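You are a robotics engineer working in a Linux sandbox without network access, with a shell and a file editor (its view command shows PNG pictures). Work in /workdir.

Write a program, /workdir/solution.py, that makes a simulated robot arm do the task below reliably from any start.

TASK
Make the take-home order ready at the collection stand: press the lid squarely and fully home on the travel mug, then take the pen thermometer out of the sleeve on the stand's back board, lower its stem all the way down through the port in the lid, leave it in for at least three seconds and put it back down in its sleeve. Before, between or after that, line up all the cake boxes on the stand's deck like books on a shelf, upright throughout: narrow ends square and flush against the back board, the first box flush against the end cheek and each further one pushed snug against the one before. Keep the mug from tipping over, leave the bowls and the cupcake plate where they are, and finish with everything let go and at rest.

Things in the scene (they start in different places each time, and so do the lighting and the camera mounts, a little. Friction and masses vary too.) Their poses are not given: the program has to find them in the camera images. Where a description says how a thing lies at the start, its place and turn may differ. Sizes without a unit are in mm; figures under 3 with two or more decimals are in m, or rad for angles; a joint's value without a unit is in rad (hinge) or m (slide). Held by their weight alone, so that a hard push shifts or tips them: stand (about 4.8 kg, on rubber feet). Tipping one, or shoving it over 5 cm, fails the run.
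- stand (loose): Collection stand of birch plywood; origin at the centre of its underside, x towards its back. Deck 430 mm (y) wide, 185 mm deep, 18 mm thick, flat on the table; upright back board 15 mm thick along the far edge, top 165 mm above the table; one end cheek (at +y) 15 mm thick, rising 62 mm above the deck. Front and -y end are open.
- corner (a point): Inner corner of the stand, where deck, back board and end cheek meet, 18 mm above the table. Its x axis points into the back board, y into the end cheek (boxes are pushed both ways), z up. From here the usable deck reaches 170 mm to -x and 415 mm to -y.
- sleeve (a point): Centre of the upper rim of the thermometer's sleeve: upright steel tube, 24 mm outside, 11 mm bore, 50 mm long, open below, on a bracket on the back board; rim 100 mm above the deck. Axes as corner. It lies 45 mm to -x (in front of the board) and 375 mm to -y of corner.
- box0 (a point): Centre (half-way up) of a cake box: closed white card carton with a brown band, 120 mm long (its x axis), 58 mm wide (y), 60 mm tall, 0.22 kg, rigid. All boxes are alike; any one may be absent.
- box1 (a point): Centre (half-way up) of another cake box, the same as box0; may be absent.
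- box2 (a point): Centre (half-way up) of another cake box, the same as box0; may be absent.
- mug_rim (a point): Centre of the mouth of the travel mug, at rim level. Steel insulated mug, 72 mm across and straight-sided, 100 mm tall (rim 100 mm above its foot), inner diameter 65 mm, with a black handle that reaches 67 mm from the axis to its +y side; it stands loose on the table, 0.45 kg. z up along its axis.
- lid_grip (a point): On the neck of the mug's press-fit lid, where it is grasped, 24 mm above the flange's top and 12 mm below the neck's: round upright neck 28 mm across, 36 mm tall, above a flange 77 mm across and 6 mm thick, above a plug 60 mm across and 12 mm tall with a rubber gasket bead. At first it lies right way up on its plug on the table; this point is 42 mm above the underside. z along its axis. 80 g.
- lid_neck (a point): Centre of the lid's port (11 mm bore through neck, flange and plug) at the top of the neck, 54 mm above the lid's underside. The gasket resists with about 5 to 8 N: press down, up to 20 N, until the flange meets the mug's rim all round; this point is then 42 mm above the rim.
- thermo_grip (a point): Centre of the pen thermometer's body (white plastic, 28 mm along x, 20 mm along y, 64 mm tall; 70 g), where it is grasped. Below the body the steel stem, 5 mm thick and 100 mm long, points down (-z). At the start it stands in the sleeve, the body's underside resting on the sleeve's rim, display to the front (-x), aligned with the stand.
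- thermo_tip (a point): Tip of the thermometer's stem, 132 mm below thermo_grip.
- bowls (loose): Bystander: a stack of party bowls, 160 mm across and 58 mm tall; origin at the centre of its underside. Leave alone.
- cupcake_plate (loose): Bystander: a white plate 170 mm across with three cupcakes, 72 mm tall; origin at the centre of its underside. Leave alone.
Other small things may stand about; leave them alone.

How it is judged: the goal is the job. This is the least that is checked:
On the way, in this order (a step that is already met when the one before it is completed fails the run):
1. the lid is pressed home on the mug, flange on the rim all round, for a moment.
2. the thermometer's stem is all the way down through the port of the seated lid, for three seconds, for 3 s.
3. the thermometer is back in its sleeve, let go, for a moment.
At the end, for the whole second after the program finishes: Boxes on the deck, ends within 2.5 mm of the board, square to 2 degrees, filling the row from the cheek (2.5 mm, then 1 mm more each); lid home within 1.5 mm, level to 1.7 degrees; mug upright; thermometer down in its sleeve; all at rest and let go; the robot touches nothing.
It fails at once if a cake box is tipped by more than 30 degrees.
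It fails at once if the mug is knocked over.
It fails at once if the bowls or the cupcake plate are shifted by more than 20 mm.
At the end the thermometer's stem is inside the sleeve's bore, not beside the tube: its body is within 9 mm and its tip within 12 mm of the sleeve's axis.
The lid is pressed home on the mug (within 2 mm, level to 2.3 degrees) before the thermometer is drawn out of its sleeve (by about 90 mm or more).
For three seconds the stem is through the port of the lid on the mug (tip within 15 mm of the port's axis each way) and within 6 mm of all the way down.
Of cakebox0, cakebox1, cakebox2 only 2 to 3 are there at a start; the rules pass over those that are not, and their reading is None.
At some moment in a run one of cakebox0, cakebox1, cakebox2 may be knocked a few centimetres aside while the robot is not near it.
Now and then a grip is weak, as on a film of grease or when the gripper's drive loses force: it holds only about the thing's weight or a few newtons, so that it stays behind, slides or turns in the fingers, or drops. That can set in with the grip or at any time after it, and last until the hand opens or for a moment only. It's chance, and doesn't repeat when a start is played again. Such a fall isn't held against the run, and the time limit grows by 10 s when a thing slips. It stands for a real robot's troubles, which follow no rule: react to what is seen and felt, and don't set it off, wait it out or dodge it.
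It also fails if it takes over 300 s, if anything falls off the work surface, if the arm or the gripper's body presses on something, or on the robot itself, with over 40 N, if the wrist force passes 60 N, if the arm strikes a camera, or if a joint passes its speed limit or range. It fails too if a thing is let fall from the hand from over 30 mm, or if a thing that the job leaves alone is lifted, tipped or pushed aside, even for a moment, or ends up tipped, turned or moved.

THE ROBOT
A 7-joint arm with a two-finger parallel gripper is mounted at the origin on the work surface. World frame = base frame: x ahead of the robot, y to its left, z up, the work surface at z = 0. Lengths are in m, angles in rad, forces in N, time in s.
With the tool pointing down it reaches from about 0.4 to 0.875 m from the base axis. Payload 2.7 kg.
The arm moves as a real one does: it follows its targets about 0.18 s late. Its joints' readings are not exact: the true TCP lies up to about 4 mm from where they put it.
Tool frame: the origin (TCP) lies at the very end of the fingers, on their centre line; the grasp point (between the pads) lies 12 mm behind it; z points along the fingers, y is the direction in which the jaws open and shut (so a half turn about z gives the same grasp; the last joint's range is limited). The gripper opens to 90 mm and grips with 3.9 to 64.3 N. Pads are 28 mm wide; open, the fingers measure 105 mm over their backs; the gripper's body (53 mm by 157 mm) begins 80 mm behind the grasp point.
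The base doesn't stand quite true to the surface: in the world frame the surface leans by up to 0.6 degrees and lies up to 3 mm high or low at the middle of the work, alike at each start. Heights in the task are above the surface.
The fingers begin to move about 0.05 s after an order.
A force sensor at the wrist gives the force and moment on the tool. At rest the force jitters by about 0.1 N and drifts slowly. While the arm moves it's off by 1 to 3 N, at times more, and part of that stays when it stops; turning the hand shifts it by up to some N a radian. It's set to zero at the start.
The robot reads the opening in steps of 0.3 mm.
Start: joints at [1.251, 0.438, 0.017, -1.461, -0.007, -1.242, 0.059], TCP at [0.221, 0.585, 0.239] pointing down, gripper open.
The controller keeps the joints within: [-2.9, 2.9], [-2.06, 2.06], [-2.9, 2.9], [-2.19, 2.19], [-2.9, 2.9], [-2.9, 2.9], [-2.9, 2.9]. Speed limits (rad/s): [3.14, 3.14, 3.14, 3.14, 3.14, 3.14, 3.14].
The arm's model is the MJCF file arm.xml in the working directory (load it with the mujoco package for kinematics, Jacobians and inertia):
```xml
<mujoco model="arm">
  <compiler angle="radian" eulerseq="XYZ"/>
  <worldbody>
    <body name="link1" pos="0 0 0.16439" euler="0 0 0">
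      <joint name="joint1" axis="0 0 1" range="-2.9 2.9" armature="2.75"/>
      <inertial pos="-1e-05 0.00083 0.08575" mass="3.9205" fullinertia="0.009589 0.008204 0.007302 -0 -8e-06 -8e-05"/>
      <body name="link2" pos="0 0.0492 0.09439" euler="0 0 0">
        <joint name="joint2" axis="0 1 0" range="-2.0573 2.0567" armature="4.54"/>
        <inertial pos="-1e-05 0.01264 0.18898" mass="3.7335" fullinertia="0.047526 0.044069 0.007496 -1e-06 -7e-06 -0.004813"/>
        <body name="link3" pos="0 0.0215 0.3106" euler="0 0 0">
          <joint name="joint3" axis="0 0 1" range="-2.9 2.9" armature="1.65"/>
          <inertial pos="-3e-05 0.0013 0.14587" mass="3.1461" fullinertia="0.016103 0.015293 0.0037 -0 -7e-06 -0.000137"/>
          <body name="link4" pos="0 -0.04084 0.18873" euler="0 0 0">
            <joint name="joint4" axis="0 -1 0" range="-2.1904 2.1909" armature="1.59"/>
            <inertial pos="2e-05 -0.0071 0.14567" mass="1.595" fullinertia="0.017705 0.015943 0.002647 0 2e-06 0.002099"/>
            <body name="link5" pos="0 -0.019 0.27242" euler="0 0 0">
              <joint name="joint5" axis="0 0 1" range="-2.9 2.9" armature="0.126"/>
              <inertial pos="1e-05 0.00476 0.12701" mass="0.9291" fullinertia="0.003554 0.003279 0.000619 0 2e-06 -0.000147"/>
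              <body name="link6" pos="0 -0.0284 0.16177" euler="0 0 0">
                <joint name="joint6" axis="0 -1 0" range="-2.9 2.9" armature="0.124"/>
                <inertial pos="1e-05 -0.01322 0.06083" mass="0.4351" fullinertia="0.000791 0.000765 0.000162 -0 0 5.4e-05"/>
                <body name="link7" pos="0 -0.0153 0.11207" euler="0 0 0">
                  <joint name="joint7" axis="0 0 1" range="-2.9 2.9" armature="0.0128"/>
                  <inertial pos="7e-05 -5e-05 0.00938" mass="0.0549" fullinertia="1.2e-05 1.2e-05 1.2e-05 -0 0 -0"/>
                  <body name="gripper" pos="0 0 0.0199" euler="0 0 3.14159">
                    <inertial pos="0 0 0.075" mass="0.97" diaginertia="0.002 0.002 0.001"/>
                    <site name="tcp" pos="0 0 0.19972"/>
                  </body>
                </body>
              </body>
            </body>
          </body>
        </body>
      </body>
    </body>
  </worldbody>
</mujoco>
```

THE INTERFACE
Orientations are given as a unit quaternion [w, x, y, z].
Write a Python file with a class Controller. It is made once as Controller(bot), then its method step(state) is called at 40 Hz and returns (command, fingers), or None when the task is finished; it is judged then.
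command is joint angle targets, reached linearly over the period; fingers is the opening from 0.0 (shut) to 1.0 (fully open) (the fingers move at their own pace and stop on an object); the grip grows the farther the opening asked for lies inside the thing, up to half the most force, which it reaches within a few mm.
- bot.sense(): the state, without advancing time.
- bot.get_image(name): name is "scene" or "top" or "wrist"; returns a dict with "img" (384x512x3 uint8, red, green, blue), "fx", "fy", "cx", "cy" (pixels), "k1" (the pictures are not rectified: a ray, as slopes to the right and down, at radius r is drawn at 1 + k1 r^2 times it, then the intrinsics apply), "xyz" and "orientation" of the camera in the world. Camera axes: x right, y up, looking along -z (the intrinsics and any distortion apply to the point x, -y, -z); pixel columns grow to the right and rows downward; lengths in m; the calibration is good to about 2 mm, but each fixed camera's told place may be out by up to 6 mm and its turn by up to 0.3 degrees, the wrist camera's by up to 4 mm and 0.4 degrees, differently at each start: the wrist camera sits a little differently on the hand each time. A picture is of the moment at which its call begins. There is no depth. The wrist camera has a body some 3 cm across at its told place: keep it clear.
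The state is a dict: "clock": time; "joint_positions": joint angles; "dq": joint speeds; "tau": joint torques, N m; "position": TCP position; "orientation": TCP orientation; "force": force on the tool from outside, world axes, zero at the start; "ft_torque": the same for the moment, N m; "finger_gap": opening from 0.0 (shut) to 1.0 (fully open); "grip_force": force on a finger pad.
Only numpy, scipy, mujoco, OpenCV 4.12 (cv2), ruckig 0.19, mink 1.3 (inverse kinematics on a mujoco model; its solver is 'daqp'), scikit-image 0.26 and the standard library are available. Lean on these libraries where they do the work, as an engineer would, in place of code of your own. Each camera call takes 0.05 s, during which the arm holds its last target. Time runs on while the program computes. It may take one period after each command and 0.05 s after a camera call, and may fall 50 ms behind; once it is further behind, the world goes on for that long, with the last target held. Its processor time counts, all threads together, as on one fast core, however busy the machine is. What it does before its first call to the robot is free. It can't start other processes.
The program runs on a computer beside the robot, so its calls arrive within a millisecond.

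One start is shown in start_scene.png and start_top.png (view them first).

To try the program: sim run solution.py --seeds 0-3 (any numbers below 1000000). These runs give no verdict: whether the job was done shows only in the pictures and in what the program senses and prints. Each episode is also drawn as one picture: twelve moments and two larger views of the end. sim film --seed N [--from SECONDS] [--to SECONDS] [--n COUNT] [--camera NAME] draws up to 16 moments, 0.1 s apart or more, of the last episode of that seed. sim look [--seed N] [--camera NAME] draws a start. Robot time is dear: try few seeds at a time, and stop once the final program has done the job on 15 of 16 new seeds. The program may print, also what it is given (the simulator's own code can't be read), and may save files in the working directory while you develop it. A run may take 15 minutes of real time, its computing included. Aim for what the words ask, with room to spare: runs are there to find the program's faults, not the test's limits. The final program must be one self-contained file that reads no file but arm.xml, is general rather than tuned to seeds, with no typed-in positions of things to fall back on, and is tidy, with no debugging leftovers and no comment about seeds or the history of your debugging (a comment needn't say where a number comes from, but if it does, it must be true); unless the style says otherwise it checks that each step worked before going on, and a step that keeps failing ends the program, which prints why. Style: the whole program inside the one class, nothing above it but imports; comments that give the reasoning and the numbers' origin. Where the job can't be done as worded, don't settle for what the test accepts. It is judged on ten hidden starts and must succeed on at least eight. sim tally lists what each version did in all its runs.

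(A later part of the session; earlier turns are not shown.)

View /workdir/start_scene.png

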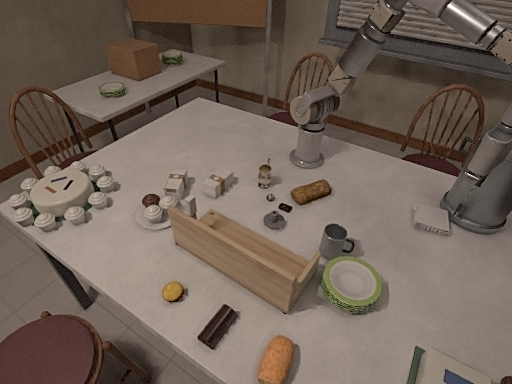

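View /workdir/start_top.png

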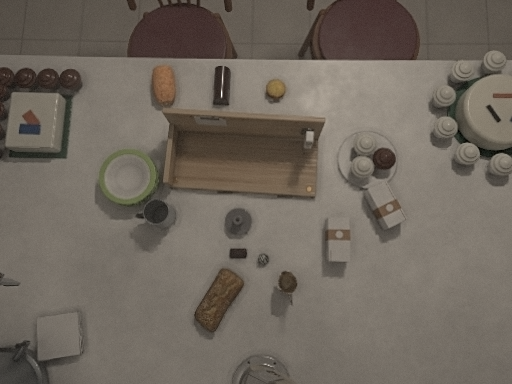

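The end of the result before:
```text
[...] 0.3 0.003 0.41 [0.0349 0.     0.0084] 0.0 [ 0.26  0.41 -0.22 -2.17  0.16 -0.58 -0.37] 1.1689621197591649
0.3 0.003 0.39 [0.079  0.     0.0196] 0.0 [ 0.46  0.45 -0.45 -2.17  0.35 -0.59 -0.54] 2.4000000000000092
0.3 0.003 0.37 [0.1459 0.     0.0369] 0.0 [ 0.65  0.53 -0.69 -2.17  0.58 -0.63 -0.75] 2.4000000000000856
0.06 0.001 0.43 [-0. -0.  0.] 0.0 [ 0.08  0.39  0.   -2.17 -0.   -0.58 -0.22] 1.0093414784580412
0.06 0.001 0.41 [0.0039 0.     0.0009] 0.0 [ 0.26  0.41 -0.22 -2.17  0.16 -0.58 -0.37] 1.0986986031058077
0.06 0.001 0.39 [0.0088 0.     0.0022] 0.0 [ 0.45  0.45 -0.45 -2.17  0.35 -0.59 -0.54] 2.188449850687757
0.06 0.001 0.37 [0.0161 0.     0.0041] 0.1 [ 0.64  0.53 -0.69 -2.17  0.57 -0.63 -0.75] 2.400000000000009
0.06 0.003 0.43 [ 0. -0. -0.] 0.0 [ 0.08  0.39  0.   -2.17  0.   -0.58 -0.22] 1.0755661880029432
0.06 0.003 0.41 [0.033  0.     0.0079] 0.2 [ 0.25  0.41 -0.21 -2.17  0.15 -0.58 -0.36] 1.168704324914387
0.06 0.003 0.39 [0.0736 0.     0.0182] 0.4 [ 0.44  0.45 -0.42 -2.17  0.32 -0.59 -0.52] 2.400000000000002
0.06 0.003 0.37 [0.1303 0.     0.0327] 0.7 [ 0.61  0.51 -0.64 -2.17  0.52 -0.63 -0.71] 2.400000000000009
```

```bash
cd /workdir/dev; python - <<'E'
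from ed import *
import ed,re
rep('''                thing, self.held = self.held, None
                yield from self._command(self._tool())''','''                kind = self.held.kind
                yield from self._command(self._tool())''')
rep('''                yield from self._fingers(self.width + .014)
                raise RuntimeError(f"the grip on the {thing.kind} gave way")''','''                yield from self._release(self.width + .014)
                raise RuntimeError(f"the grip on the {kind} gave way")''')
rep('''        radius = np.linalg.norm(grid, axis=-1)
        return (radius > .325) & (radius < .875)''','''        """The ring the arm can work in, with its elbow swung out, up to 63 degrees either side of ahead."""
        radius = np.linalg.norm(grid, axis=-1)
        return (radius > .325) & (radius < .875) & (abs(grid[..., 1]) < 2 * grid[..., 0])''')
between("        yield from self._rise(self._at(self.lid, z=self.PORT + .015)","    def _lid_entered",'''        yield from self._rise(self._mouth(self.lid, .020)[2], rest=.2)
        self.opening = 0
        yield from self._move(self._hand(self._mouth(self.lid, .020), yaw))
        yield from self._feel(-.015 * self.up, .03, 4)
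        self._require((yield from self._press(.022)), "the fingertips did not meet the lid")
        touched = self._within(self.mug, self._tool()[:3, 3])[2] - self.PORT
        yield from self._rise(self.goal[2, 3] + .03)
        self.opening = self.STROKE
        yield from self._measure_lid()
        x, y, seen = self._within(self.mug, self._at(self.lid))
        tilt = np.degrees(self._tilt(self.lid.pose))
        print(f"Lid: {1000 * (touched - self.SEAT):.1f} mm proud by touch, {1000 * (seen - self.SEAT):.1f} mm by sight, "
              f"tilted {tilt:.1f} degrees.")
        # The gasket begins to resist about 6 mm above home, so a lid left on it is well past these limits.
        self._require(max(touched, seen) < self.SEAT + .003 and tilt < 1.7, "the lid is not home")
        self.lid.pose = self._upright(self._mouth(self.lid) + (touched - seen - self.PORT) * self.up)

''')
rep("x, y, seen = self._within(self.mug, self._at(self.lid))","seen = self._within(self.mug, self._at(self.lid))[2]")
rep("and at 6 mm/s the force overshoots by under 3 N.","and at 6 mm/s the overshoot stays within the 20 N allowed.")
rep("z=.170)[2], self.goal[2, 3] + .040))","z=.150)[2], self.goal[2, 3] + .040))")
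rep("        # From 75 mm short of the mug, one picture shows both the lid in hand and the whole rim.\n","        # From 75 mm short of the mug, one picture shows both the lid in hand and the whole rim.\n        # Slowly, so that a lid that drops lands flat.\n")
rep("self._hand(self._at(self.mug, z=.170), yaw) @ self._frame((-.075, 0, 0)))","self._hand(self._at(self.mug, z=.150), yaw) @ self._frame((-.075, 0, 0)), .2)")
rep("self._aim(self._at(self.mug, z=.125), yaw))","self._aim(self._at(self.mug, z=.125), yaw), .2)")
between("        for self.holder in (self.lid","        self.holder = None\n        yield from self._rescue",'''        for holder in (self.lid, self.sleeve):
            if np.hypot(*self._within(holder, self._at(self.pen, z=-.132))[:2]) < .015:
                self.holder = holder  # let go over a bore, it has most likely slid home
                try:
                    return (yield from self._see_pen())
                except RuntimeError as error:
                    print(error)
''')
rep('''        if not self.held:
            self.row = []
            if len(self.loose) < self.box_count:
                yield from self._tidy_row()
''','''        self.row = []
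        if len(self.loose) < self.box_count:
            yield from self._tidy_row()
''')
rep('''            self._require(self.loose, "a box is missing")
''','')
rep("abs(self._skew(box)) < .5","abs(self._skew(box)) < .7")
between("            self.opening = 0\n            # Sideways first","    def _push",'''            self.opening = 0
            # Sideways first: the cheek or the neighbour squares the box.
            yield from self._push_side(min(corners[-1][:, 0].mean(), -.060), corners[-1][:, 1].min(), side_gaps[-1])
            short = [k for k, gap in enumerate(end_gaps) if gap > .001]
            for k in short:
                # Half a finger's width and 9 mm clear of its front end.
                yield from self._push((corners[k][:, 0].min() - .023, -.058 * (k + .5)), 0, end_gaps[k], 0)
            # A push on the end leaves up to a degree of skew, which the next box would take out.
            if short and not self.loose:
                yield from self._push_side(-.060, -.058 * len(self.row), .002)

    def _push_side(self, x, y, gap):
        # The fingers lean so that their tip leads: it is too low to tip the box, their taper is not.
        yield from self._push((x, y - .016), 1, gap, .08)

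''')
rep('''        self._require(not (yield from self._feel(-.053 * self.up''','''        # To 12 mm above the deck.
        self._require(not (yield from self._feel(-.053 * self.up''')
rep('''            print("DBG row", np.array(end_gaps)''','''            print("Row: mm from the board", np.round(1000 * np.array(end_gaps), 1), "and from its place",
                  np.round(1000 * np.array(side_gaps), 1), "degrees askew", np.degrees(skews).round(1))
            print("DBG row", np.array(end_gaps)''')
rep('''        self._require(short < .025, "the stem jammed in the bore")''','''        self._require(short < .025, "the stem jammed in the bore")
        print(f"Thermometer: {1000 * short:.1f} mm short of all the way down in the {target.kind}.")''')
ed.s=re.sub(r'\n *print\(["\']DBG.*','',ed.s)
save()
E
cd ..; grep -c DBG solution.py; awk 'length>120{print FILENAME": "FNR": "length}' solution.py; sed -n 1,720p solution.py | head -c 29000
```

```bash
cd /workdir; sed -n 470,860p solution.py
```

```text
0
solution.py: 198: 121
solution.py: 415: 122
solution.py: 425: 123
solution.py: 480: 122
solution.py: 651: 122
solution.py: 695: 125
solution.py: 977: 125
solution.py: 1009: 121
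solution.py: 1086: 121
solution.py: 1106: 122
solution.py: 1159: 125
from types import SimpleNamespace

import cv2
import mink
import mujoco
import numpy as np
import ruckig
from scipy.optimize import least_squares
from scipy.spatial.transform import Rotation
from skimage.feature import peak_local_max


class Controller:
    """Seats the lid, dips the thermometer ("pen") and shelves the cake boxes.

    The fixed cameras say roughly where things are. Their edges are then fitted in wrist pictures,
    which also calibrates that camera and the joints. Every contact is ended by force, not by
    position. The job is a generator that yields once a control period; a step that finds something
    wrong raises RuntimeError and is tried again from a fresh look.
    Lengths are in m, and poses are 4x4 matrices.
    """

    PERIOD = .025
    STROKE = .090
    DOWN = np.diag([1., -1., -1., 1.])
    NOWHERE = np.eye(4) - np.eye(4, k=3)  # 1 m behind the arm: for a thing that must hide nothing for now

    # Shapes from the task's figures: ("box", low corner, high corner) or ("can", radius, bottom, top).
    # The stand's frame is on the table under its inner corner, the pen's at its grip point, the
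    # sleeve's at its rim and the others' at the centre of the underside.
    SOLIDS = {
        # In the pictures the wood begins about 3 mm up, on the rubber feet.
        "stand": [("box", (-.170, -.415, .003), (.015, .015, .018)),
                  ("box", (0, -.415, .003), (.015, .015, .165)),
                  ("box", (-.170, 0, .003), (.015, .015, .080))],
        "sleeve": [("can", .012, -.050, 0)],
        "box": [("box", (-.060, -.029, 0), (.060, .029, .060))],
        # Mug and flange fit their pictures best with radii 0.4 mm under the task's.
        "mug": [("can", .0356, 0, .100)],
        "lid": [("can", .030, 0, .012), ("can", .0381, .012, .018), ("can", .014, .018, .054)],
        # A little under the body's size, to lie within its rounded edges.
        "pen": [("box", (-.013, -.009, -.031), (.013, .009, .031)), ("can", .0025, -.132, -.031)],
        # Only a mask for the wrist pictures, so drawn a little large; y = 0 is the pad's face.
        "finger": [("box", (-.0155, -.001, -.050), (.0155, .011, .0015)),
                   ("box", (-.0155, .001, -.092), (.0155, .014, -.035))],
    }
    DECK = .018
    SLEEVE = (-.045, -.375, .118)
    SEAT = .088  # lid's underside above the mug's foot when home: 100 mm rim less 12 mm plug
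    PORT = .054  # top of the neck above the lid's underside
    WIDTHS = {"lid": [.028], "pen": [.020, .028], "box": [.058]}
    FIRM = 28  # N on a pad; a sound grip reads 32, half the gripper's most
    # The print on a box's top, measured in rectified wrist pictures.
    BAND_X, BAND_HALF, DOT_RADIUS, STRIPE_Y = .012, .0145, .010, .0241
    # Kinds of edge: a step in brightness, in colour or in either, and a thin dark line.
    GREY, WARM, EITHER, LINE = range(4)
    CELL = .0025  # of the search maps; about one pixel of the top camera
    TRAVEL = .22  # fingertips clear the tallest thing in reach, the pen in the mug (206 mm)

    def __init__(self, bot):
        cv2.setNumThreads(1)
        self.bot = bot
        self.shapes = {kind: self._build_shape(solids) for kind, solids in self.SOLIDS.items()}
        self.model = mujoco.MjModel.from_xml_path("arm.xml")
        self.data = mujoco.MjData(self.model)
        self.arm = mink.Configuration(self.model)
        self.reach_task = mink.FrameTask("tcp", "site", position_cost=1., orientation_cost=.3)
        # The spare freedom keeps the elbow in the arm's upright plane (joints 3 and 5 at zero).
        self.posture_task = mink.PostureTask(self.model, cost=[0, 0, .003, 0, .003, 0, 0])
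        self.posture_task.set_target(np.zeros(7))
        self.limits = [mink.ConfigurationLimit(self.model, min_distance_from_limits=.02),
                       mink.VelocityLimit(self.model, {f"joint{n}": 2.4 for n in range(1, 8)})]
        self.mount, self.offsets = np.eye(4), np.zeros(7)  # corrections to wrist camera and joint readings
        self.up = np.array([0, 0, 1.])  # the table's normal
        self.things = []  # those that can hide one another
        self.held = self.hold = None  # thing in the fingers, and its pose in the tool's frame
        self.opening = self.STROKE
        self.job = self._job()

    def step(self, state):
        self.state = state
        try:
            next(self.job)
        except StopIteration:
            return None
        return self.arm.q - self.offsets, self.opening / self.STROKE

    # ------------------------------------------------------------------ the job

    def _job(self):
        self.arm.update(self.state["joint_positions"])
        self.goal, self.start_joints = self._tool(), self.state["joint_positions"]
        try:
            yield from self._attempt("surveying the table", self._survey, self._go_park, 2)
            yield from self._attempt("seating the lid", self._seat_lid, self._refind_lid)
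            yield from self._attempt("dipping the thermometer", self._dip_pen, self._refind_pen)
            yield from self._attempt("returning the thermometer", self._return_pen, self._refind_pen)
            # Boxes last, so that nothing has time to disturb the row after its final check.
            yield from self._attempt("shelving the boxes", self._shelve_boxes, self._refind_boxes, 6)
            print("Done.")
        except RuntimeError as error:
            print(f"Stopped: {error}.")
        yield from self._wait(.5)

    def _attempt(self, name, action, recover, tries=4):
        for count in range(1, tries + 1):
            try:
                if count > 1:
                    yield from recover()
                yield from action()
                return
            except RuntimeError as error:
                print(f"{self.state['clock']:.1f} s, {name}, try {count}: {error}")
                reason = error
        raise RuntimeError(f"{name} failed {tries} times, the last time because {reason}")

    @staticmethod
    def _require(condition, complaint):
        if not condition:
            raise RuntimeError(complaint)

    def _survey(self):
        top, scene = self._shot("top"), self._shot("scene")
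        self.first_top = top
        self.stand = self._find_stand(top)
        self.loose = self._find_boxes(top, self._grid())
        self.box_count = len(self.loose)
        self._require(self.box_count in (2, 3), f"{self.box_count} boxes are in view")
        self.things = [self.stand]
        shots = []
        self.mug = yield from self._confirm(self._find_mugs(top, scene), .100, shots)
        shots.append((yield from self._look(self._at(self.mug, z=.100), self._bearing(self.mug) - 1., .11)))
        yaw = self._yaw(self.stand.pose)
        shots.append((yield from self._look(self._at(self.stand, -.10, -.08), yaw, .27)))
        shots.append((yield from self._look(self._at(self.stand, -.08, -.33), yaw, .25)))
        self.lid = yield from self._confirm(self._find_lids(top, scene), self.PORT, shots)
        # Turning and tilting the hand about one spot is what tells the errors of the camera's
        # mount and of the joints from the error in that spot's place.
        for turn, pitch, roll in ((-1.5, 0, -.3), (0, .35, 0), (1.5, 0, .3)):
            shots.append((yield from self._look(self._at(self.lid, z=self.PORT), self._bearing(self.lid) + turn,
                                                .13, pitch, roll)))
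        self.things += [self.mug, self.lid]
        # The lid joins in only when the camera is nearly right, since its shadow would draw a wide search.
        upright = (.008, .008, .003, 0, 0, 0)
        spreads = [(.008, .008, .003, .01, .01, .02), upright, upright]
        self._fit(self.things[:2], shots, spreads[:2], (20, 12, 6), calibrate=True)
        self._search(self.lid, shots[-4:], upright)
        self._fit(self.things, shots, spreads, (6, 4, 3, 2), calibrate=True)
        self.arm.update(self.state["joint_positions"] + self.offsets)
        self.goal = self._tool()
        for thing in self.things:
            self._require(thing.support > .5, f"the {thing.kind} does not fit its pictures")
        self.up = self.stand.pose[:3, 2]
        for thing in (self.mug, self.lid):
            thing.pose = self._upright(self._at(thing))
        self.sleeve = self._thing("sleeve", self.stand.pose @ self._frame(self.SLEEVE))
        self.pen = self._thing("pen", self.sleeve.pose @ self._frame((0, 0, .032)))
        self.things.append(self.sleeve)
        self.holder = self.sleeve  # what the pen's stem is in, if anything

    def _confirm(self, candidates, height, shots):
        """The first candidate that bears a close look; the picture is added to shots."""
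        for thing in candidates:
            shot = yield from self._look(self._at(thing, z=height), self._bearing(thing), .13)
            self._search(thing, [shot], (.004, .004, .003, 0, 0, 0))
            if thing.support > .5:
                shots.append(shot)
                return thing
        raise RuntimeError(f"the {candidates[0].kind} is not to be seen")

    def _go_park(self):
        """Back to the start, where the arm hides nothing from the fixed cameras."""
        yield from self._rise(self.TRAVEL)
        # By way of the stand's front: the straight line could pass too near the arm's base.
        if self.goal[1, 3] < 0:
            yield from self._move(self._hand(self._at(self.stand, -.15, -.15, self.TRAVEL), 0), rest=0)
        self.opening = self.STROKE
        yield from self._move(self._forward(self.start_joints + self.offsets))

    # ------------------------------------------------------------------ lid

    def _seat_lid(self):
        if not self._lid_entered():
            yield from self._carry_lid()
        # Shut fingertips on the neck leave the lid free to level itself, which a grip does not.
        yaw = self._yaw(self.goal)
        yield from self._rise(self._mouth(self.lid, .020)[2], rest=.2)
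        self.opening = 0
        yield from self._move(self._hand(self._mouth(self.lid, .020), yaw))
        yield from self._feel(-.015 * self.up, .03, 4)
        self._require((yield from self._press(.022)), "the fingertips did not meet the lid")
        touched = self._within(self.mug, self._tool()[:3, 3])[2] - self.PORT
        yield from self._rise(self.goal[2, 3] + .03)
        self.opening = self.STROKE
        yield from self._measure_lid()
        seen = self._within(self.mug, self._at(self.lid))[2]
        tilt = np.degrees(self._tilt(self.lid.pose))
        print(f"Lid: {1000 * (touched - self.SEAT):.1f} mm proud by touch, {1000 * (seen - self.SEAT):.1f} mm by sight, "
              f"tilted {tilt:.1f} degrees.")
        # The gasket begins to resist about 6 mm above home, so a lid left on it is well past these limits.
        self._require(max(touched, seen) < self.SEAT + .003 and tilt < 1.7, "the lid is not home")
        self.lid.pose = self._upright(self._mouth(self.lid) + (touched - seen - self.PORT) * self.up)

    def _lid_entered(self):
        x, y, z = self._within(self.mug, self._at(self.lid))
        return np.hypot(x, y) < .004 and .080 < z < .097 and self._tilt(self.lid.pose) < .1

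    def _press(self, depth):
        # 13 N is well over the gasket's 8 N, and at 6 mm/s the overshoot stays within the 20 N allowed.
        return (yield from self._feel(-depth * self.up, .006, 13))

    def _carry_lid(self):
        lid = self.lid
        yaw = (self._bearing(lid) + self._bearing(self.mug)) / 2
        self.opening = .050
        shot = yield from self._look(self._at(lid, z=self.PORT), yaw, .04, ahead=0)
        self._fit([lid], [shot], [(.003, .003, 0, 0, 0, 0)], (8, 4, 2))
        self._require(lid.support > .5, "the lid is not where it was")
        lid.pose = lid.pose @ self._frame(turn=(0, 0, yaw - self._yaw(lid.pose)))
        if self._tilt(lid.pose) < .05:  # within the error of measuring: it stands flat
            lid.pose = self._upright(self._at(lid), yaw)
        # The task's grasp point is 42 mm up, and the fingertips are 12 mm below it.
        yield from self._grasp(lid, lid.pose @ self._frame((0, 0, .029)) @ self.DOWN, .030)
        yield from self._lift(max(self._at(self.mug, z=.150)[2], self.goal[2, 3] + .040))
        # From 75 mm short of the mug, one picture shows both the lid in hand and the whole rim.
        # Slowly, so that a lid that drops lands flat.
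        yield from self._move(self._hand(self._at(self.mug, z=.150), yaw) @ self._frame((-.075, 0, 0)), .2)
        self._search(self.mug, [self._check_hold()], (.004, .004, 0, 0, 0, 0))
        self._require(self.mug.support > .5, "the mug does not fit its picture")
        yield from self._move(self._aim(self._at(self.mug, z=.125), yaw), .2)
        self._check_hold()
        yield from self._move(self._aim(self._at(self.mug, z=.105), yaw))
        # 17 mm to go; in a weak grip the fingers first slide 11 mm down the neck to the flange.
        pressed = yield from self._press(.032)
        yield from self._release(.050)
        self._require(pressed, "the lid met no resistance")
        self._require(self._within(self.mug, self._at(lid))[2] < .097, "the lid caught on the rim")
        lid.pose = self._upright(self._at(self.mug, z=self.SEAT))

    def _measure_lid(self):
        shots = yield from self._look_twice(self._mouth(self.lid), .07)
        self._fit([self.lid], shots, [(.004, .004, .006, .1, .1, 0)], (8, 5, 3, 2))
        self._require(self.lid.support > .55, "the lid does not fit its pictures")

    def _refind_lid(self):
        yield from self._put_back()
        yield from self._rise(self.TRAVEL)
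        self.opening = self.STROKE
        self.lid.pose = self.NOWHERE
        shots = yield from self._look_twice(self._at(self.mug, z=.120), .10)
        before = self.mug.pose
        self._fit([self.mug], shots, [(.004, .004, 0, 0, 0, 0)])
        if self.mug.support > .65:  # its whole rim shows, so the lid is elsewhere
            yield from self._go_park()
            lids = [lid for lid in self._find_lids(self._shot("top"), self._shot("scene"))
                    if np.linalg.norm(self._at(lid) - self._at(self.mug)) > .06]
            self.lid.pose = (yield from self._confirm(lids, self.PORT, [])).pose
        else:
            self.mug.pose = before
            # Askew in the mouth, it rides up and out on one side and its neck leans to the other.
            tries = [self._thing("lid", self.mug.pose @ self._frame(turn=(0, 0, way))
                                 @ self._frame((-.025 * tilt, 0, .094 + .02 * tilt), (0, tilt, 0)))
                     for tilt in (0, .15, .3, .45) for way in np.radians(np.arange(0, 360, 30 if tilt else 360))]
            for lid in tries:
                self._fit([lid], shots, [(.004, .004, .004, .1, .1, 0)], (10, 6, 3, 2))
            self.lid.pose = max(tries, key=lambda lid: lid.support).pose
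        yield from self._measure_lid()
        self._require(self._tilt(self.lid.pose) < .7, "the lid has fallen over")

    # ------------------------------------------------------------------ thermometer

    def _dip_pen(self):
        yield from self._move_pen(self.lid)
        yield from self._wait(3.6)  # 3 s are asked for

    def _return_pen(self):
        yield from self._move_pen(self.sleeve)
        if self.held:
            yield from self._release(.045)
        yield from self._see_pen()

    def _mouth(self, holder, above=0.):
        return self._at(holder, z=above + (self.PORT if holder is self.lid else 0))

    def _move_pen(self, target):
        """Bring the pen from wherever it is until its body rests on the target, lid or sleeve."""
        if self.holder is target and not self.held:
            return
        yaw = self._yaw(self.stand.pose)
        if not self.held:
            yield from self._see_pen()
            # As deep as the body allows (fingertips 14 mm above its underside): room to slide.
            turn = self._wrap(self._yaw(self.pen.pose) - yaw, np.pi / 2)
            yield from self._grasp(self.pen, self._hand(self._at(self.pen, z=-.018), yaw + turn), .055)
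        # Out until the tip is 25 mm above the higher of the two mouths, the lid's.
        yield from self._lift(self._mouth(self.lid, .025)[2] + self.hold[2, 3] + .132, .15)
        self.holder = None
        # Stop 55 mm to one side, where the stem shows against a plain ground and the mouth is in
        # the same picture, so that what is left of the camera's error cancels.
        side = self.stand.pose[:3, 1] * (-.055 if target is self.lid else .055)
        level = (self._mouth(self.lid, .025) - self._mouth(target)) @ self.up
        yield from self._move(self._aim(self._mouth(target, level + .132) + side, yaw))
        shot = self._check_hold()
        self._fit([target], [shot], [(.003, .003, 0, 0, 0, 0)], (6, 3, 2))
        self._require(target.support > .4, f"the {target.kind} does not fit its picture")
        yield from self._insert_pen(target, yaw)

    def _insert_pen(self, target, yaw):
        yield from self._move(self._aim(self._mouth(target, .020 + .132), yaw), rest=.3)
        self._require(not (yield from self._feel(-.012 * self.up, .03, 4)), "the stem came down too soon")
        # The stem has 3 mm of play in either bore: if it meets the rim, try that far to each side.
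        for x, y in ((0, 0), (.003, 0), (-.003, 0), (0, .003), (0, -.003)):
            yield from self._move(self._aim(self._mouth(target, .006 + .132) + (x, y, 0), yaw), rest=.25)
            if not (yield from self._feel(-.016 * self.up, .012, 2.5)):
                break
        else:
            raise RuntimeError("the stem missed the bore")
        self.holder = target
        # 90 mm are left; slowly for the last few.
        rests = (yield from self._feel(-.083 * self.up, .04, 5)) or (yield from self._feel(-.013 * self.up, .008, 2.5))
        short = ((self._tool() @ self.hold)[:3, 3] - self._mouth(target, .032)) @ self.up
        self._require(short < .025, "the stem jammed in the bore")
        print(f"Thermometer: {1000 * short:.1f} mm short of all the way down in the {target.kind}.")
        if not rests or abs(short) > .005:
            # It has moved in the fingers. Let go, and its own weight takes it all the way down.
            yield from self._release(.045)
            yield from self._see_pen()

    def _see_pen(self):
        """Check that the pen stands all the way down in its holder, and measure its place and turn."""
        yield from self._rise(self.TRAVEL)
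        self.opening = .045
        # With the camera (82 mm ahead of the TCP, 20 mm to its right) straight above, only the top shows.
        top = self._mouth(self.holder, .064) + .020 * self.stand.pose[:3, 1]
        shot = yield from self._look(top, self._yaw(self.stand.pose), .03, ahead=.082)
        tries = [self._thing("pen", self._upright(self._mouth(self.holder, .032), self._yaw(self.pen.pose) + turn))
                 for turn in np.radians(np.arange(0, 180, 30))]
        for pen in tries:
            self._fit([pen], [shot], [(.002, .002, 0, 0, 0, .15)], (8, 4, 2))
        best = max(tries, key=lambda pen: pen.support)
        self._require(best.support > .55, f"the thermometer is not in the {self.holder.kind}")
        self.pen = best

    def _refind_pen(self):
        if self.held and self.hold[2, 2] > -.85:  # not hanging from the fingers: a rescue broke off
            yield from self._put_back()
        if self.held:
            # Measure it over the deck, where the grey stem shows best.
            yield from self._rise(self._mouth(self.lid, .025)[2] + self.hold[2, 3] + .132, .15)
            self.holder = None
            yield from self._move(self._hand(self._at(self.stand, -.09, -.2, .3), self._yaw(self.stand.pose)))
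            self._check_hold()
            return
        for holder in (self.lid, self.sleeve):
            if np.hypot(*self._within(holder, self._at(self.pen, z=-.132))[:2]) < .015:
                self.holder = holder  # let go over a bore, it has most likely slid home
                try:
                    return (yield from self._see_pen())
                except RuntimeError as error:
                    print(error)
        self.holder = None
        yield from self._rescue_pen()

    def _rescue_pen(self):
        """Stand a fallen pen in its sleeve again.

        Taken with the hand leaning 45 degrees along it, it is upright when the hand leans 45 degrees
        the other way. That takes room, so it is first laid along the deck, which is still empty.
        """
        guesses = [self.pen]
        if self._at(self.pen)[2] > .05:  # last known in the air, not where a rescue left it
            yield from self._go_park()
            guesses = self._find_lying_pens(self._shot("top"))
        yield from self._rise(self.TRAVEL)
        self.opening = .046
        yield from self._see_lying_pen(guesses)
        heading = self._heading(self.pen)
        yaw = self._bearing(self.pen) + self._wrap(heading - self._bearing(self.pen), np.pi)
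        yield from self._grasp(self.pen, self._hand(self._at(self.pen) - .005 * self.up, yaw), .035)
        yield from self._lift(.19)  # over the back board
        along = self._yaw(self.stand.pose) - np.pi / 2
        self.picked = self._hand(self._at(self.stand, -.100, -.200, self.DECK + .005), along + yaw - heading)
        yield from self._put_back()
        yield from self._rise(.12)

        yield from self._see_lying_pen([self.pen], on_deck=True)
        # Leaning, the fingers' corners are 10 mm lower than the TCP.
        grip = self._at(self.pen, z=-.008)
        grip += (self.DECK + .0135 - self._within(self.stand, grip)[2]) * self.up
        pose = self._hand(grip, self._heading(self.pen), -np.pi / 4)
        yield from self._move(self._frame(.12 * self.up) @ pose, rest=0)
        yield from self._grasp(self.pen, pose, .04)
        yield from self._lift(.08)
        self._check_hold()
        yield from self._rise(.28)
        yield from self._move(self._aim(self._mouth(self.sleeve, .03 + .132), along))
        yield from self._insert_pen(self.sleeve, along)
        if self.held:
            yield from self._release(.045)
        # It may have nudged the mug as it fell.
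        yield from self._rise(self.TRAVEL)
        shot = yield from self._look(self._mouth(self.lid), self._bearing(self.lid), .09)
        self._search(self.lid, [shot], (.004, .004, 0, 0, 0, 0))
        self.mug.pose = self.lid.pose @ self._frame((0, 0, -self.SEAT))

    def _lying(self, place, heading):
        return self._upright(place, heading) @ self._frame(turn=(0, -np.pi / 2, 0))

    @staticmethod
    def _heading(pen):
        """Where a lying pen's stem points."""
        return np.arctan2(-pen.pose[1, 2], -pen.pose[0, 2])

    def _see_lying_pen(self, guesses, on_deck=False):
        """Measure the first guess that proves to be the pen. On the deck it lies flat; elsewhere it may be propped up."""
        give = 0 if on_deck else 1
        for guess in guesses:
            shots = yield from self._look_twice(self._at(guess, z=-.04), .17)
            x, y, z = self._within(self.stand, self._at(guess))
            tries = []
            # Its body is 28 by 20 mm, and it may lie on either face.
            for face, half, spread in ((0, .014, (.005 * give, .005, .005, .05, .05 * give, 0)),
                                       (np.pi / 2, .010, (.005, .005 * give, .005, .05 * give, .05, 0))):
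                place = self._at(self.stand, x, y, self.DECK + half if on_deck else z)
                tries.append(self._thing("pen", self._lying(place, self._heading(guess)) @ self._frame(turn=(0, 0, face))))
                self._search(tries[-1], shots, spread)
            pen = max(tries, key=lambda pen: pen.support)
            if pen.support > .55:
                self.pen = pen
                return
        raise RuntimeError("the fallen thermometer is not to be seen")

    # ------------------------------------------------------------------ boxes

    def _shelve_boxes(self):
        self.row = []
        if len(self.loose) < self.box_count:
            yield from self._tidy_row()
        while len(self.row) < self.box_count:
            yield from self._fetch_box()
            yield from self._place_box()
            yield from self._tidy_row()

    def _corners(self, box):
        """A box's lower corners in the stand's frame."""
        return self._within(self.stand, self._apply(box.pose, [(x, y, 0) for x in (-.06, .06) for y in (-.029, .029)]))

    def _skew(self, box):
        return self._wrap(self._yaw(box.pose) - self._yaw(self.stand.pose), np.pi)

    def _in_row(self, box):
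        """On the deck and near enough to the row that pushing will bring it into line."""
        x, y, _ = self._within(self.stand, self._at(box))
        return -.135 < x < 0 and -.26 < y < 0 and abs(self._skew(box)) < .7

    def _fetch_box(self):
        def room(box):
            """Distance from its finger places to the nearest other box's long axis."""
            fingers = self._apply(box.pose, [(0, -.037, 0), (0, .037, 0)])
            return min([np.linalg.norm(finger - self._at(other, x)) for other in self.loose if other is not box
                        for finger in fingers for x in (-.035, 0, .035)] + [.06])

        # One with room for the fingers; of those the nearest, which clears the way for the others.
        box = max(self.loose, key=lambda box: (room(box), -np.linalg.norm(self._at(box) - self._at(self.stand))))
        self.loose = [other for other in self.loose if other is not box]
        yaw = self._yaw(self.stand.pose) + self._skew(box)
        yield from self._rise(self.TRAVEL)
        self.opening = .072  # 7 mm clear of each side
        # Look afresh: it may have been knocked aside.
        shot = yield from self._look(self._at(box, z=.060), yaw, .16, ahead=.04)
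        seen = [other for other in self._see_boxes(shot, self._at(box), .13) if not self._in_row(other)]
        self._require(seen, "the box is not where it was")
        box = min(seen, key=lambda other: np.linalg.norm(self._at(other) - self._at(box)))
        yaw = self._yaw(self.stand.pose) + self._skew(box)
        yield from self._move(self._hand(self._at(box, z=.085), yaw))
        self._fit([box], [self._shot("wrist")], [(.003, .003, 0, 0, 0, .03)], (8, 4, 2))
        self._require(box.support > .5, "the box has moved")
        # Over the centre of mass, so that it hangs level even in a weak grip, and with the
        # fingertips higher than the deck or the plate's rim beside it.
        yield from self._grasp(box, self._hand(self._at(box, z=.026), self._yaw(self.stand.pose) + self._skew(box)), .040)
        # Its underside clears the cupcakes (72 mm) and the cheek (80 mm).
        yield from self._lift(self._at(self.stand, z=.090 + .026)[2])
        self._check_hold()

    def _place_box(self):
        yaw = self._yaw(self.stand.pose)

        def hand(x, y, z):
            """Tool pose that puts the box's centre at x, y and its lowest corner at z, on the stand."""
            pose = self._hand((0, 0, 0), yaw)
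            carried = self._thing("box", pose @ self.hold)
            lowest = self._corners(carried)[:, 2].min()
            place = self._within(self.stand, self._at(carried))
            return self._frame(self.stand.pose[:3, :3] @ ((x, y, z) - np.array([*place[:2], lowest]))) @ pose

        # 160 mm before the board the box, turning through a 67 mm radius, passes the pen.
        x, y, _ = self._within(self.stand, self._tool()[:3, 3])
        if x > -.160 and y < -.3:
            yield from self._move(self._shifted(self.stand.pose[:3, 0] * (-.160 - x)), rest=.1)
        # Beside the row, leaving 14 mm for the finger (9 mm thick at the box's top) to open.
        y = -.058 * len(self.row) - .029 - .014
        yield from self._move(hand(-.160, y, .090), rest=0)
        self.picked = hand(-.100, -.245, self.DECK)  # from here on the free end of the deck is nearer
        yield from self._move(hand(-.130, y, .090))
        shot = self._check_hold()
        row = [box for box in self._see_boxes(shot, self._at(self.stand, -.07, -.09), .13) if self._in_row(box)]
        y = min([y] + [self._corners(box)[:, 1].min() - .029 - .014 for box in row])
        # Down first and then forwards, under the card clip on the board, to 6 mm short of it.
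        yield from self._move(hand(-.130, y, .090), rest=.1)
        self._require(not (yield from self._feel(-.062 * self.up, .04, 6)), "something is in the box's way")
        yield from self._move(hand(-.066, y, self.DECK + .006), .15, .3)
        yield from self._feel(-.012 * self.up, .012, 3)
        yield from self._release(.064)

    def _tidy_row(self):
        """Look at the row and push it home, until it is seen to be so."""
        yaw = self._yaw(self.stand.pose)
        for passes in range(4):
            yield from self._rise(.13)
            self.opening = self.STROKE
            shot =
```

```text
        shot = yield from self._look(self._at(box, z=.060), yaw, .16, ahead=.04)
        seen = [other for other in self._see_boxes(shot, self._at(box), .13) if not self._in_row(other)]
        self._require(seen, "the box is not where it was")
        box = min(seen, key=lambda other: np.linalg.norm(self._at(other) - self._at(box)))
        yaw = self._yaw(self.stand.pose) + self._skew(box)
        yield from self._move(self._hand(self._at(box, z=.085), yaw))
        self._fit([box], [self._shot("wrist")], [(.003, .003, 0, 0, 0, .03)], (8, 4, 2))
        self._require(box.support > .5, "the box has moved")
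        # Over the centre of mass, so that it hangs level even in a weak grip, and with the
        # fingertips higher than the deck or the plate's rim beside it.
        yield from self._grasp(box, self._hand(self._at(box, z=.026), self._yaw(self.stand.pose) + self._skew(box)), .040)
        # Its underside clears the cupcakes (72 mm) and the cheek (80 mm).
        yield from self._lift(self._at(self.stand, z=.090 + .026)[2])
        self._check_hold()

    def _place_box(self):
        yaw = self._yaw(self.stand.pose)

        def hand(x, y, z):
            """Tool pose that puts the box's centre at x, y and its lowest corner at z, on the stand."""
            pose = self._hand((0, 0, 0), yaw)
            carried = self._thing("box", pose @ self.hold)
            lowest = self._corners(carried)[:, 2].min()
            place = self._within(self.stand, self._at(carried))
            return self._frame(self.stand.pose[:3, :3] @ ((x, y, z) - np.array([*place[:2], lowest]))) @ pose

        # 160 mm before the board the box, turning through a 67 mm radius, passes the pen.
        x, y, _ = self._within(self.stand, self._tool()[:3, 3])
        if x > -.160 and y < -.3:
            yield from self._move(self._shifted(self.stand.pose[:3, 0] * (-.160 - x)), rest=.1)
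        # Beside the row, leaving 14 mm for the finger (9 mm thick at the box's top) to open.
        y = -.058 * len(self.row) - .029 - .014
        yield from self._move(hand(-.160, y, .090), rest=0)
        self.picked = hand(-.100, -.245, self.DECK)  # from here on the free end of the deck is nearer
        yield from self._move(hand(-.130, y, .090))
        shot = self._check_hold()
        row = [box for box in self._see_boxes(shot, self._at(self.stand, -.07, -.09), .13) if self._in_row(box)]
        y = min([y] + [self._corners(box)[:, 1].min() - .029 - .014 for box in row])
        # Down first and then forwards, under the card clip on the board, to 6 mm short of it.
        yield from self._move(hand(-.130, y, .090), rest=.1)
        self._require(not (yield from self._feel(-.062 * self.up, .04, 6)), "something is in the box's way")
        yield from self._move(hand(-.066, y, self.DECK + .006), .15, .3)
        yield from self._feel(-.012 * self.up, .012, 3)
        yield from self._release(.064)

    def _tidy_row(self):
        """Look at the row and push it home, until it is seen to be so."""
        yaw = self._yaw(self.stand.pose)
        for passes in range(4):
            yield from self._rise(.13)
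            self.opening = self.STROKE
            shot = yield from self._look(self._at(self.stand, -.08, -.10, .078), yaw, .15, ahead=.03)
            seen = self._see_boxes(shot, self._at(self.stand, -.08, -.12), .17)
            self.row = sorted(filter(self._in_row, seen), key=lambda box: -self._corners(box)[:, 1].mean())
            self._require(len(self.row) + len(self.loose) == self.box_count, "the row is not as it was left")
            # Stand and boxes are measured in one picture, in case the stand has crept.
            self._fit([self.stand], [shot], [(.001, .001, 0, 0, 0, .001)], (4, 2))
            corners = [self._corners(box) for box in self.row]
            end_gaps = [-.120 - c[:, 0].min() for c in corners]
            side_gaps = [-.058 * (k + 1) - c[:, 1].min() for k, c in enumerate(corners)]
            skews = [abs(self._skew(box)) for box in self.row]
            print("Row: mm from the board", np.round(1000 * np.array(end_gaps), 1), "and from its place",
                  np.round(1000 * np.array(side_gaps), 1), "degrees askew", np.degrees(skews).round(1))
            # The task allows 2.5 mm and 2 degrees; the rest is kept for the error of measuring.
            if max(end_gaps + side_gaps, default=0) < .0017 and max(skews, default=0) < np.radians(1):
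                return
            self._require(passes < 3, "the row will not close up")
            self.opening = 0
            # Sideways first: the cheek or the neighbour squares the box.
            yield from self._push_side(min(corners[-1][:, 0].mean(), -.060), corners[-1][:, 1].min(), side_gaps[-1])
            short = [k for k, gap in enumerate(end_gaps) if gap > .001]
            for k in short:
                # Half a finger's width and 9 mm clear of its front end.
                yield from self._push((corners[k][:, 0].min() - .023, -.058 * (k + .5)), 0, end_gaps[k], 0)
            # A push on the end leaves up to a degree of skew, which the next box would take out.
            if short and not self.loose:
                yield from self._push_side(-.060, -.058 * len(self.row), .002)

    def _push_side(self, x, y, gap):
        # The fingers lean so that their tip leads: it is too low to tip the box, their taper is not.
        yield from self._push((x, y - .016), 1, gap, .08)

    def _push(self, start, axis, gap, roll):
        """Lower the shut fingers at start, about 9 mm clear of a box, and push along an axis of the stand."""
        yaw, way = self._yaw(self.stand.pose), self.stand.pose[:3, axis]
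        yield from self._move(self._hand(self._at(self.stand, *start, .095), yaw, roll=roll), rest=.1)
        yield from self._move(self._hand(self._at(self.stand, *start, .083), yaw, roll=roll), rest=.3)
        # To 12 mm above the deck.
        self._require(not (yield from self._feel(-.053 * self.up, .04, 6)), "the fingers came down on something")
        # 8 N: more than the friction of three boxes (6.5 N of weight), far less than the stand's (47 N).
        self._require((yield from self._feel((gap + .025) * way, .014, 8)), "the box met nothing")
        yield from self._wait(.15)
        yield from self._move(self._shifted(-.006 * way), rest=.15)
        yield from self._rise(self._at(self.stand, z=.095)[2])

    def _see_boxes(self, shot, centre, half):
        """The boxes that a wrist picture shows around a point, measured."""
        eye = self._camera(shot)[:3, 3]
        boxes = []
        for rough in self._find_boxes(shot, self._grid(centre[:2], (half, half)), .009):
            # It stands on the deck or on the table: slide it along the line of sight to that height.
            x, y, _ = self._within(self.stand, self._at(rough))
            floor = self.DECK if -.170 < x < 0 and -.415 < y < 0 else 0
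            dot = self._at(rough, self.BAND_X, 0, .060)
            eye_height, dot_height = self._within(self.stand, [eye, dot])[:, 2]
            dot = eye + (dot - eye) * (eye_height - floor - .060) / (eye_height - dot_height)
            # The band is off centre; only the stripe tells which way round the box lies.
            tries = [self._thing("box", self._upright(dot, self._yaw(rough.pose) + turn)
                                 @ self._frame((-self.BAND_X, 0, -.060))) for turn in (0, np.pi)]
            for box in tries:
                self._fit([box], [shot], [(.004, .004, 0, 0, 0, .1)], (10, 5, 3, 2))
            if max(box.support for box in tries) < .8:  # perhaps propped up on an edge
                for box in tries:
                    self._fit([box], [shot], [(.004, .004, .005, .1, .1, .05)], (6, 3, 2))
            boxes.append(max(tries, key=lambda box: box.support))
        return [box for box in boxes if box.support > .6]

    def _refind_boxes(self):
        yield from self._put_back()
        yield from self._go_park()
        boxes = self._find_boxes(self._shot("top"), self._grid(), .009)
        self._require(len(boxes) == self.box_count, "a box is out of sight or has fallen over")
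        self.loose = [box for box in boxes if not self._in_row(box)]
        yield from self._move(self._hand(self._at(self.stand, -.15, -.15, self.TRAVEL), 0), rest=0)

    # ------------------------------------------------------------------ holding

    def _grasp(self, thing, pose, approach):
        # Fingertips and the underside of the gripper's body must have a free way down.
        hand = self._apply(pose, [(x, y * (self.opening / 2 + .008), 0) for x in (-.014, .014) for y in (-1, 1)]
                           + [(x, y, -.090) for x in (-.027, .027) for y in np.linspace(-.079, .079, 7)])
        for other in self.things:
            self._require(other is thing or min(self._depth(other, pose[:3, 3] + 5 * self.up, hand)) > 1,
                          f"the {other.kind} leaves no room to grasp the {thing.kind}")
        yield from self._move(pose @ self._frame((0, 0, -approach)), rest=.3)
        self._require(not (yield from self._feel(approach * pose[:3, 2], .04, 6)),
                      f"the fingers came down on something beside the {thing.kind}")
        opening = self.opening
        yield from self._fingers(0)
        self.width, force = self.STROKE * self.state["finger_gap"], self.state["grip_force"]
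        if min(abs(self.width - width) for width in self.WIDTHS[thing.kind]) > .003 or force < self.FIRM:
            yield from self._fingers(opening)
            raise RuntimeError(f"the grip on the {thing.kind} is poor ({self.width * 1000:.0f} mm, {force:.0f} N)")
        self.held, self.hold, self.picked = thing, np.linalg.inv(self._tool()) @ thing.pose, self.goal
        self.hold[1, 3] = 0  # the pads have centred it

    def _lift(self, height, speed=.3):
        """Lift the held thing; should the grip give way while it is still low, set it down again."""
        start = self.goal[2, 3]
        for waypoint in self._path(self._shifted(max(height - start, 0) * self.up), speed):
            yield from self._command(waypoint)
            if self.state["grip_force"] < self.FIRM and self._tool()[2, 3] < start + .07:
                kind = self.held.kind
                yield from self._command(self._tool())
                yield from self._wait(.2)
                yield from self._feel(min(start - self.goal[2, 3], -.001) * self.up, .03, 4)
                yield from self._release(self.width + .014)
                raise RuntimeError(f"the grip on the {kind} gave way")
        yield from self._wait(.35)

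    def _release(self, opening):
        self.held.pose = self._tool() @ self.hold
        self.held = None
        yield from self._fingers(opening)

    def _check_hold(self):
        """Measure how the held thing sits, for it may have slid down or turned about the pads."""
        shot, thing, tool = self._shot("wrist"), self.held, self._tool()

        def measure(slide, turn, spread, reaches):
            # The middle of the pads is about 20 mm behind the TCP.
            moved = self._frame((0, 0, slide - .020), (0, turn, 0)) @ self._frame((0, 0, .020))
            thing.pose = tool @ moved @ self.hold
            own_axes = np.reshape(spread, (2, 3)) @ abs(self.hold[:3, :3]).round(1)
            self._fit([thing], [shot], [own_axes.ravel()], reaches)
            return self._thing(thing.kind, thing.pose, thing.support)

        # A slide is the likely change. From one side it looks much like sitting further forward,
        # so only the slide is left free. A freer fit always does a little better, and where
        # contrast is poor it may be false: believe it only if it is both good and much better.
        spin = .01 if thing.kind == "box" else 0
        slid = [measure(slide, 0, (.0003, .001, .003, .003, .003, spin), (5, 3, 2)) for slide in np.arange(0, .035, .005)]
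        best = max(slid, key=lambda other: other.support + .1 * (other is slid[0]))
        turned = best
        if best.support < .8:
            free = (0 if thing.kind == "pen" else .003, .001, .005, .01, .1, spin)
            turned = max((measure(slide, turn, free, (12, 6, 3, 2)) for slide in (0, .012, .024)
                          for turn in (-.2, -.1, 0, .1, .2)), key=lambda other: other.support)
        if turned.support > max(best.support + .25, .7):
            best = turned
        thing.pose = best.pose
        self._require(best.support > .4, f"the {thing.kind} has shifted in the fingers")
        self.hold = np.linalg.inv(tool) @ best.pose
        return shot

    def _aim(self, place, yaw):
        """Tool pose that holds the lid or pen upright with its origin at place."""
        pose = self._hand((0, 0, 0), yaw)
        righting = Rotation.align_vectors([self.up], [(pose @ self.hold)[:3, 2]])[0]
        pose = self._frame(turn=righting.as_rotvec()) @ pose
        return self._frame(place - (pose @ self.hold)[:3, 3]) @ pose

    def _put_back(self):
        """Set a held thing down at a place known to be free, as a rule where it was picked up."""
        if self.held:
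            yield from self._rise(self.picked[2, 3] + .10)
            yield from self._move(self._frame((0, 0, self.goal[2, 3] - self.picked[2, 3])) @ self.picked)
            yield from self._move(self._frame(.04 * self.up) @ self.picked)
            yield from self._feel(-.042 * self.up, .02, 4)
            yield from self._release(self.width + .014)

    # ------------------------------------------------------------------ moving

    def _forward(self, joints):
        self.data.qpos[:] = joints
        mujoco.mj_kinematics(self.model, self.data)
        pose = np.eye(4)
        pose[:3, :3], pose[:3, 3] = self.data.site("tcp").xmat.reshape(3, 3), self.data.site("tcp").xpos
        return pose

    def _tool(self):
        return self._forward(self.state["joint_positions"] + self.offsets)

    def _hand(self, place, yaw, pitch=0., roll=0.):
        """Tool pose pointing down at the table, with the camera's side towards yaw."""
        return self._upright(place, yaw) @ self._frame(turn=Rotation.from_euler("YX", (pitch, roll)).as_rotvec()) @ self.DOWN

    def _shifted(self, shift):
        return self._frame(shift) @ self.goal

    def _command(self, pose):
        """One control period towards a tool pose."""
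        self.goal = pose
        self.reach_task.set_target(mink.SE3.from_matrix(pose))
        for _ in range(3):
            speed = mink.solve_ik(self.arm, [self.reach_task, self.posture_task], self.PERIOD / 3, "daqp",
                                  damping=1e-5, limits=self.limits)
            self.arm.integrate_inplace(speed, self.PERIOD / 3)
        yield
        if self.held and self.STROKE * self.state["finger_gap"] < self.width - .005:
            lost, self.held = self.held, None
            lost.pose = self._tool() @ self.hold
            raise RuntimeError(f"the {lost.kind} slipped out of the fingers")

    def _wait(self, seconds):
        for _ in range(round(seconds / self.PERIOD)):
            yield from self._command(self.goal)

    def _path(self, pose, speed):
        """Smooth straight path from the last commanded pose, one pose a period."""
        def coordinates(frame):
            # Yaw is counted from the arm's own bearing, so joint 7 never takes the way through its stop.
            yaw, pitch, roll = Rotation.from_matrix((frame @ self.DOWN)[:3, :3]).as_euler("ZYX")
            bearing = np.arctan2(frame[1, 3], frame[0, 3])
            return [*frame[:3, 3], bearing + self._wrap(yaw - bearing), pitch, roll]

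        plan, path = ruckig.InputParameter(6), ruckig.Trajectory(6)
        plan.current_position, plan.target_position = coordinates(self.goal), coordinates(pose)
        plan.max_velocity = [speed] * 3 + [1.6, .8, .8]
        plan.max_acceleration = [1.] * 3 + [4., 2., 2.]
        plan.max_jerk = [8.] * 3 + [30., 15., 15.]
        plan.synchronization = ruckig.Synchronization.Phase
        ruckig.Ruckig(6).calculate(plan, path)
        for time in np.arange(0, path.duration, self.PERIOD) + self.PERIOD:
            at = path.at_time(min(time, path.duration))[0]
            yield self._frame(at[:3], Rotation.from_euler("ZYX", at[3:]).as_rotvec()) @ self.DOWN

    def _move(self, pose, speed=.4, rest=.4):
        """The arm is 0.18 s late; after the usual rest it is within about half a millimetre."""
        for waypoint in [*self._path(pose, speed)] + [pose] * round(rest / self.PERIOD):
            yield from self._command(waypoint)
            # No press of ours and no error of the sensor comes near 30 N: stop, and give way 5 mm.
            force = self.state["force"]
            if np.linalg.norm(force) > 30:
                self.goal = self._frame(.005 * force / np.linalg.norm(force)) @ self._tool()
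                yield from self._wait(.4)
                raise RuntimeError("the hand ran into something")

    def _rise(self, height, speed=.3, rest=.1):
        if self.goal[2, 3] < height:
            yield from self._move(self._shifted((height - self.goal[2, 3]) * self.up), speed, rest)

    def _feel(self, shift, speed, limit):
        """Move by shift until the resistance passes limit; returns whether it did."""
        # The sensor's zero wanders with every move, so take it anew.
        readings = []
        for _ in range(4):
            yield from self._command(self.goal)
            readings.append(self.state["force"])
        zero, way, end = np.mean(readings, axis=0), shift / np.linalg.norm(shift), self._shifted(shift)
        before = 0.
        for waypoint in [*self._path(end, speed)] + [end] * 12:
            yield from self._command(waypoint)
            resistance = (zero - self.state["force"]) @ way
            if min(before, resistance) > limit:
                # The target runs ahead of the arm: take that lead back, or the force goes on rising.
                lead = (self.goal - self._tool())[:3, 3] @ way
                yield from self._command(self._shifted(-lead * way))
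                return True
            before = resistance
        return False

    def _fingers(self, opening):
        """Order an opening and wait until the fingers stand still."""
        self.opening = opening
        gaps = []
        while len(gaps) < 8 or (np.ptp(gaps[-4:]) > .005 and len(gaps) < 100):
            yield from self._command(self.goal)
            gaps.append(self.state["finger_gap"])

    def _look(self, point, yaw, height, pitch=0., roll=0., ahead=.025):
        """Wrist picture of a point, with the fingertips height above it and it ahead of them."""
        pose = self._hand(point, yaw, pitch, roll) @ self._frame((-ahead, 0, -height))
        if pose[2, 3] < self.goal[2, 3] - .03 and np.linalg.norm((pose - self.goal)[:2, 3]) > .1:
            yield from self._move(self._frame((0, 0, self.goal[2, 3] - pose[2, 3])) @ pose, rest=0)
        yield from self._move(pose)
        return self._shot("wrist")

    def _look_twice(self, point, height):
        """Two pictures from different sides, which height and tilt need."""
        shots = []
        for turn in (.8, -.8):
            shots.append((yield from self._look(point, np.arctan2(point[1], point[0]) + turn, height)))
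        return shots

    # ------------------------------------------------------------------ geometry

    @staticmethod
    def _frame(place=(0, 0, 0), turn=(0, 0, 0)):
        frame = np.eye(4)
        frame[:3, :3], frame[:3, 3] = cv2.Rodrigues(np.array(turn, float))[0], place
        return frame

    def _upright(self, place, yaw=0.):
        return self._frame(place, np.cross((0, 0, 1), self.up)) @ self._frame(turn=(0, 0, yaw))

    @staticmethod
    def _apply(frame, points):
        return np.asarray(points) @ frame[:3, :3].T + frame[:3, 3]

    def _at(self, thing, x=0., y=0., z=0.):
        return self._apply(thing.pose, (x, y, z))

    def _within(self, thing, points):
        return self._apply(np.linalg.inv(thing.pose), points)

    @staticmethod
    def _yaw(frame):
        return np.arctan2(frame[1, 0], frame[0, 0])

    def _tilt(self, frame):
        return np.arccos(min(1, frame[:3, 2] @ self.up))

    @staticmethod
    def _bearing(thing):
        return np.arctan2(thing.pose[1, 3], thing.pose[0, 3])

    @staticmethod
    def _wrap(angle, period=2 * np.pi):
        return (angle + period / 2) % period - period / 2

    @staticmethod
    def _thing(kind, pose, support=0.):
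        return SimpleNamespace(kind=kind, pose=pose, support=support)

    @staticmethod
    def _build_shape(solids):
        spec = mujoco.MjSpec()
        for form, *dims in solids:
            if form == "box":
                low, high = np.array(dims)
                spec.worldbody.add_geom(type=mujoco.mjtGeom.mjGEOM_BOX, pos=(low + high) / 2, size=(high - low) / 2)
            else:
                radius, bottom, top = dims
                spec.worldbody.add_geom(type=mujoco.mjtGeom.mjGEOM_CYLINDER, pos=(0, 0, (bottom + top) / 2),
                                        size=(radius, (top - bottom) / 2, 0))
        model = spec.compile()
        data = mujoco.MjData(model)
        mujoco.mj_forward(model, data)
        return model, data

    def _depth(self, thing, eye, points):
        """Where the rays from eye to points first meet a thing: 1 at the point, inf if they miss."""
        start = self._within(thing, eye)
        rays = self._within(thing, points) - start
        length = np.linalg.norm(rays, axis=1)
        distance, geom = np.zeros(len(rays)), np.zeros(len(rays), np.int32)
        mujoco.mj_multiRay(*self.shapes[thing.kind], start, (rays / length[:, None]).ravel(), None, True, -1,
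                           geom, distance, None, len(rays), 10.)
        return np.where(geom < 0, np.inf, distance / length)
```

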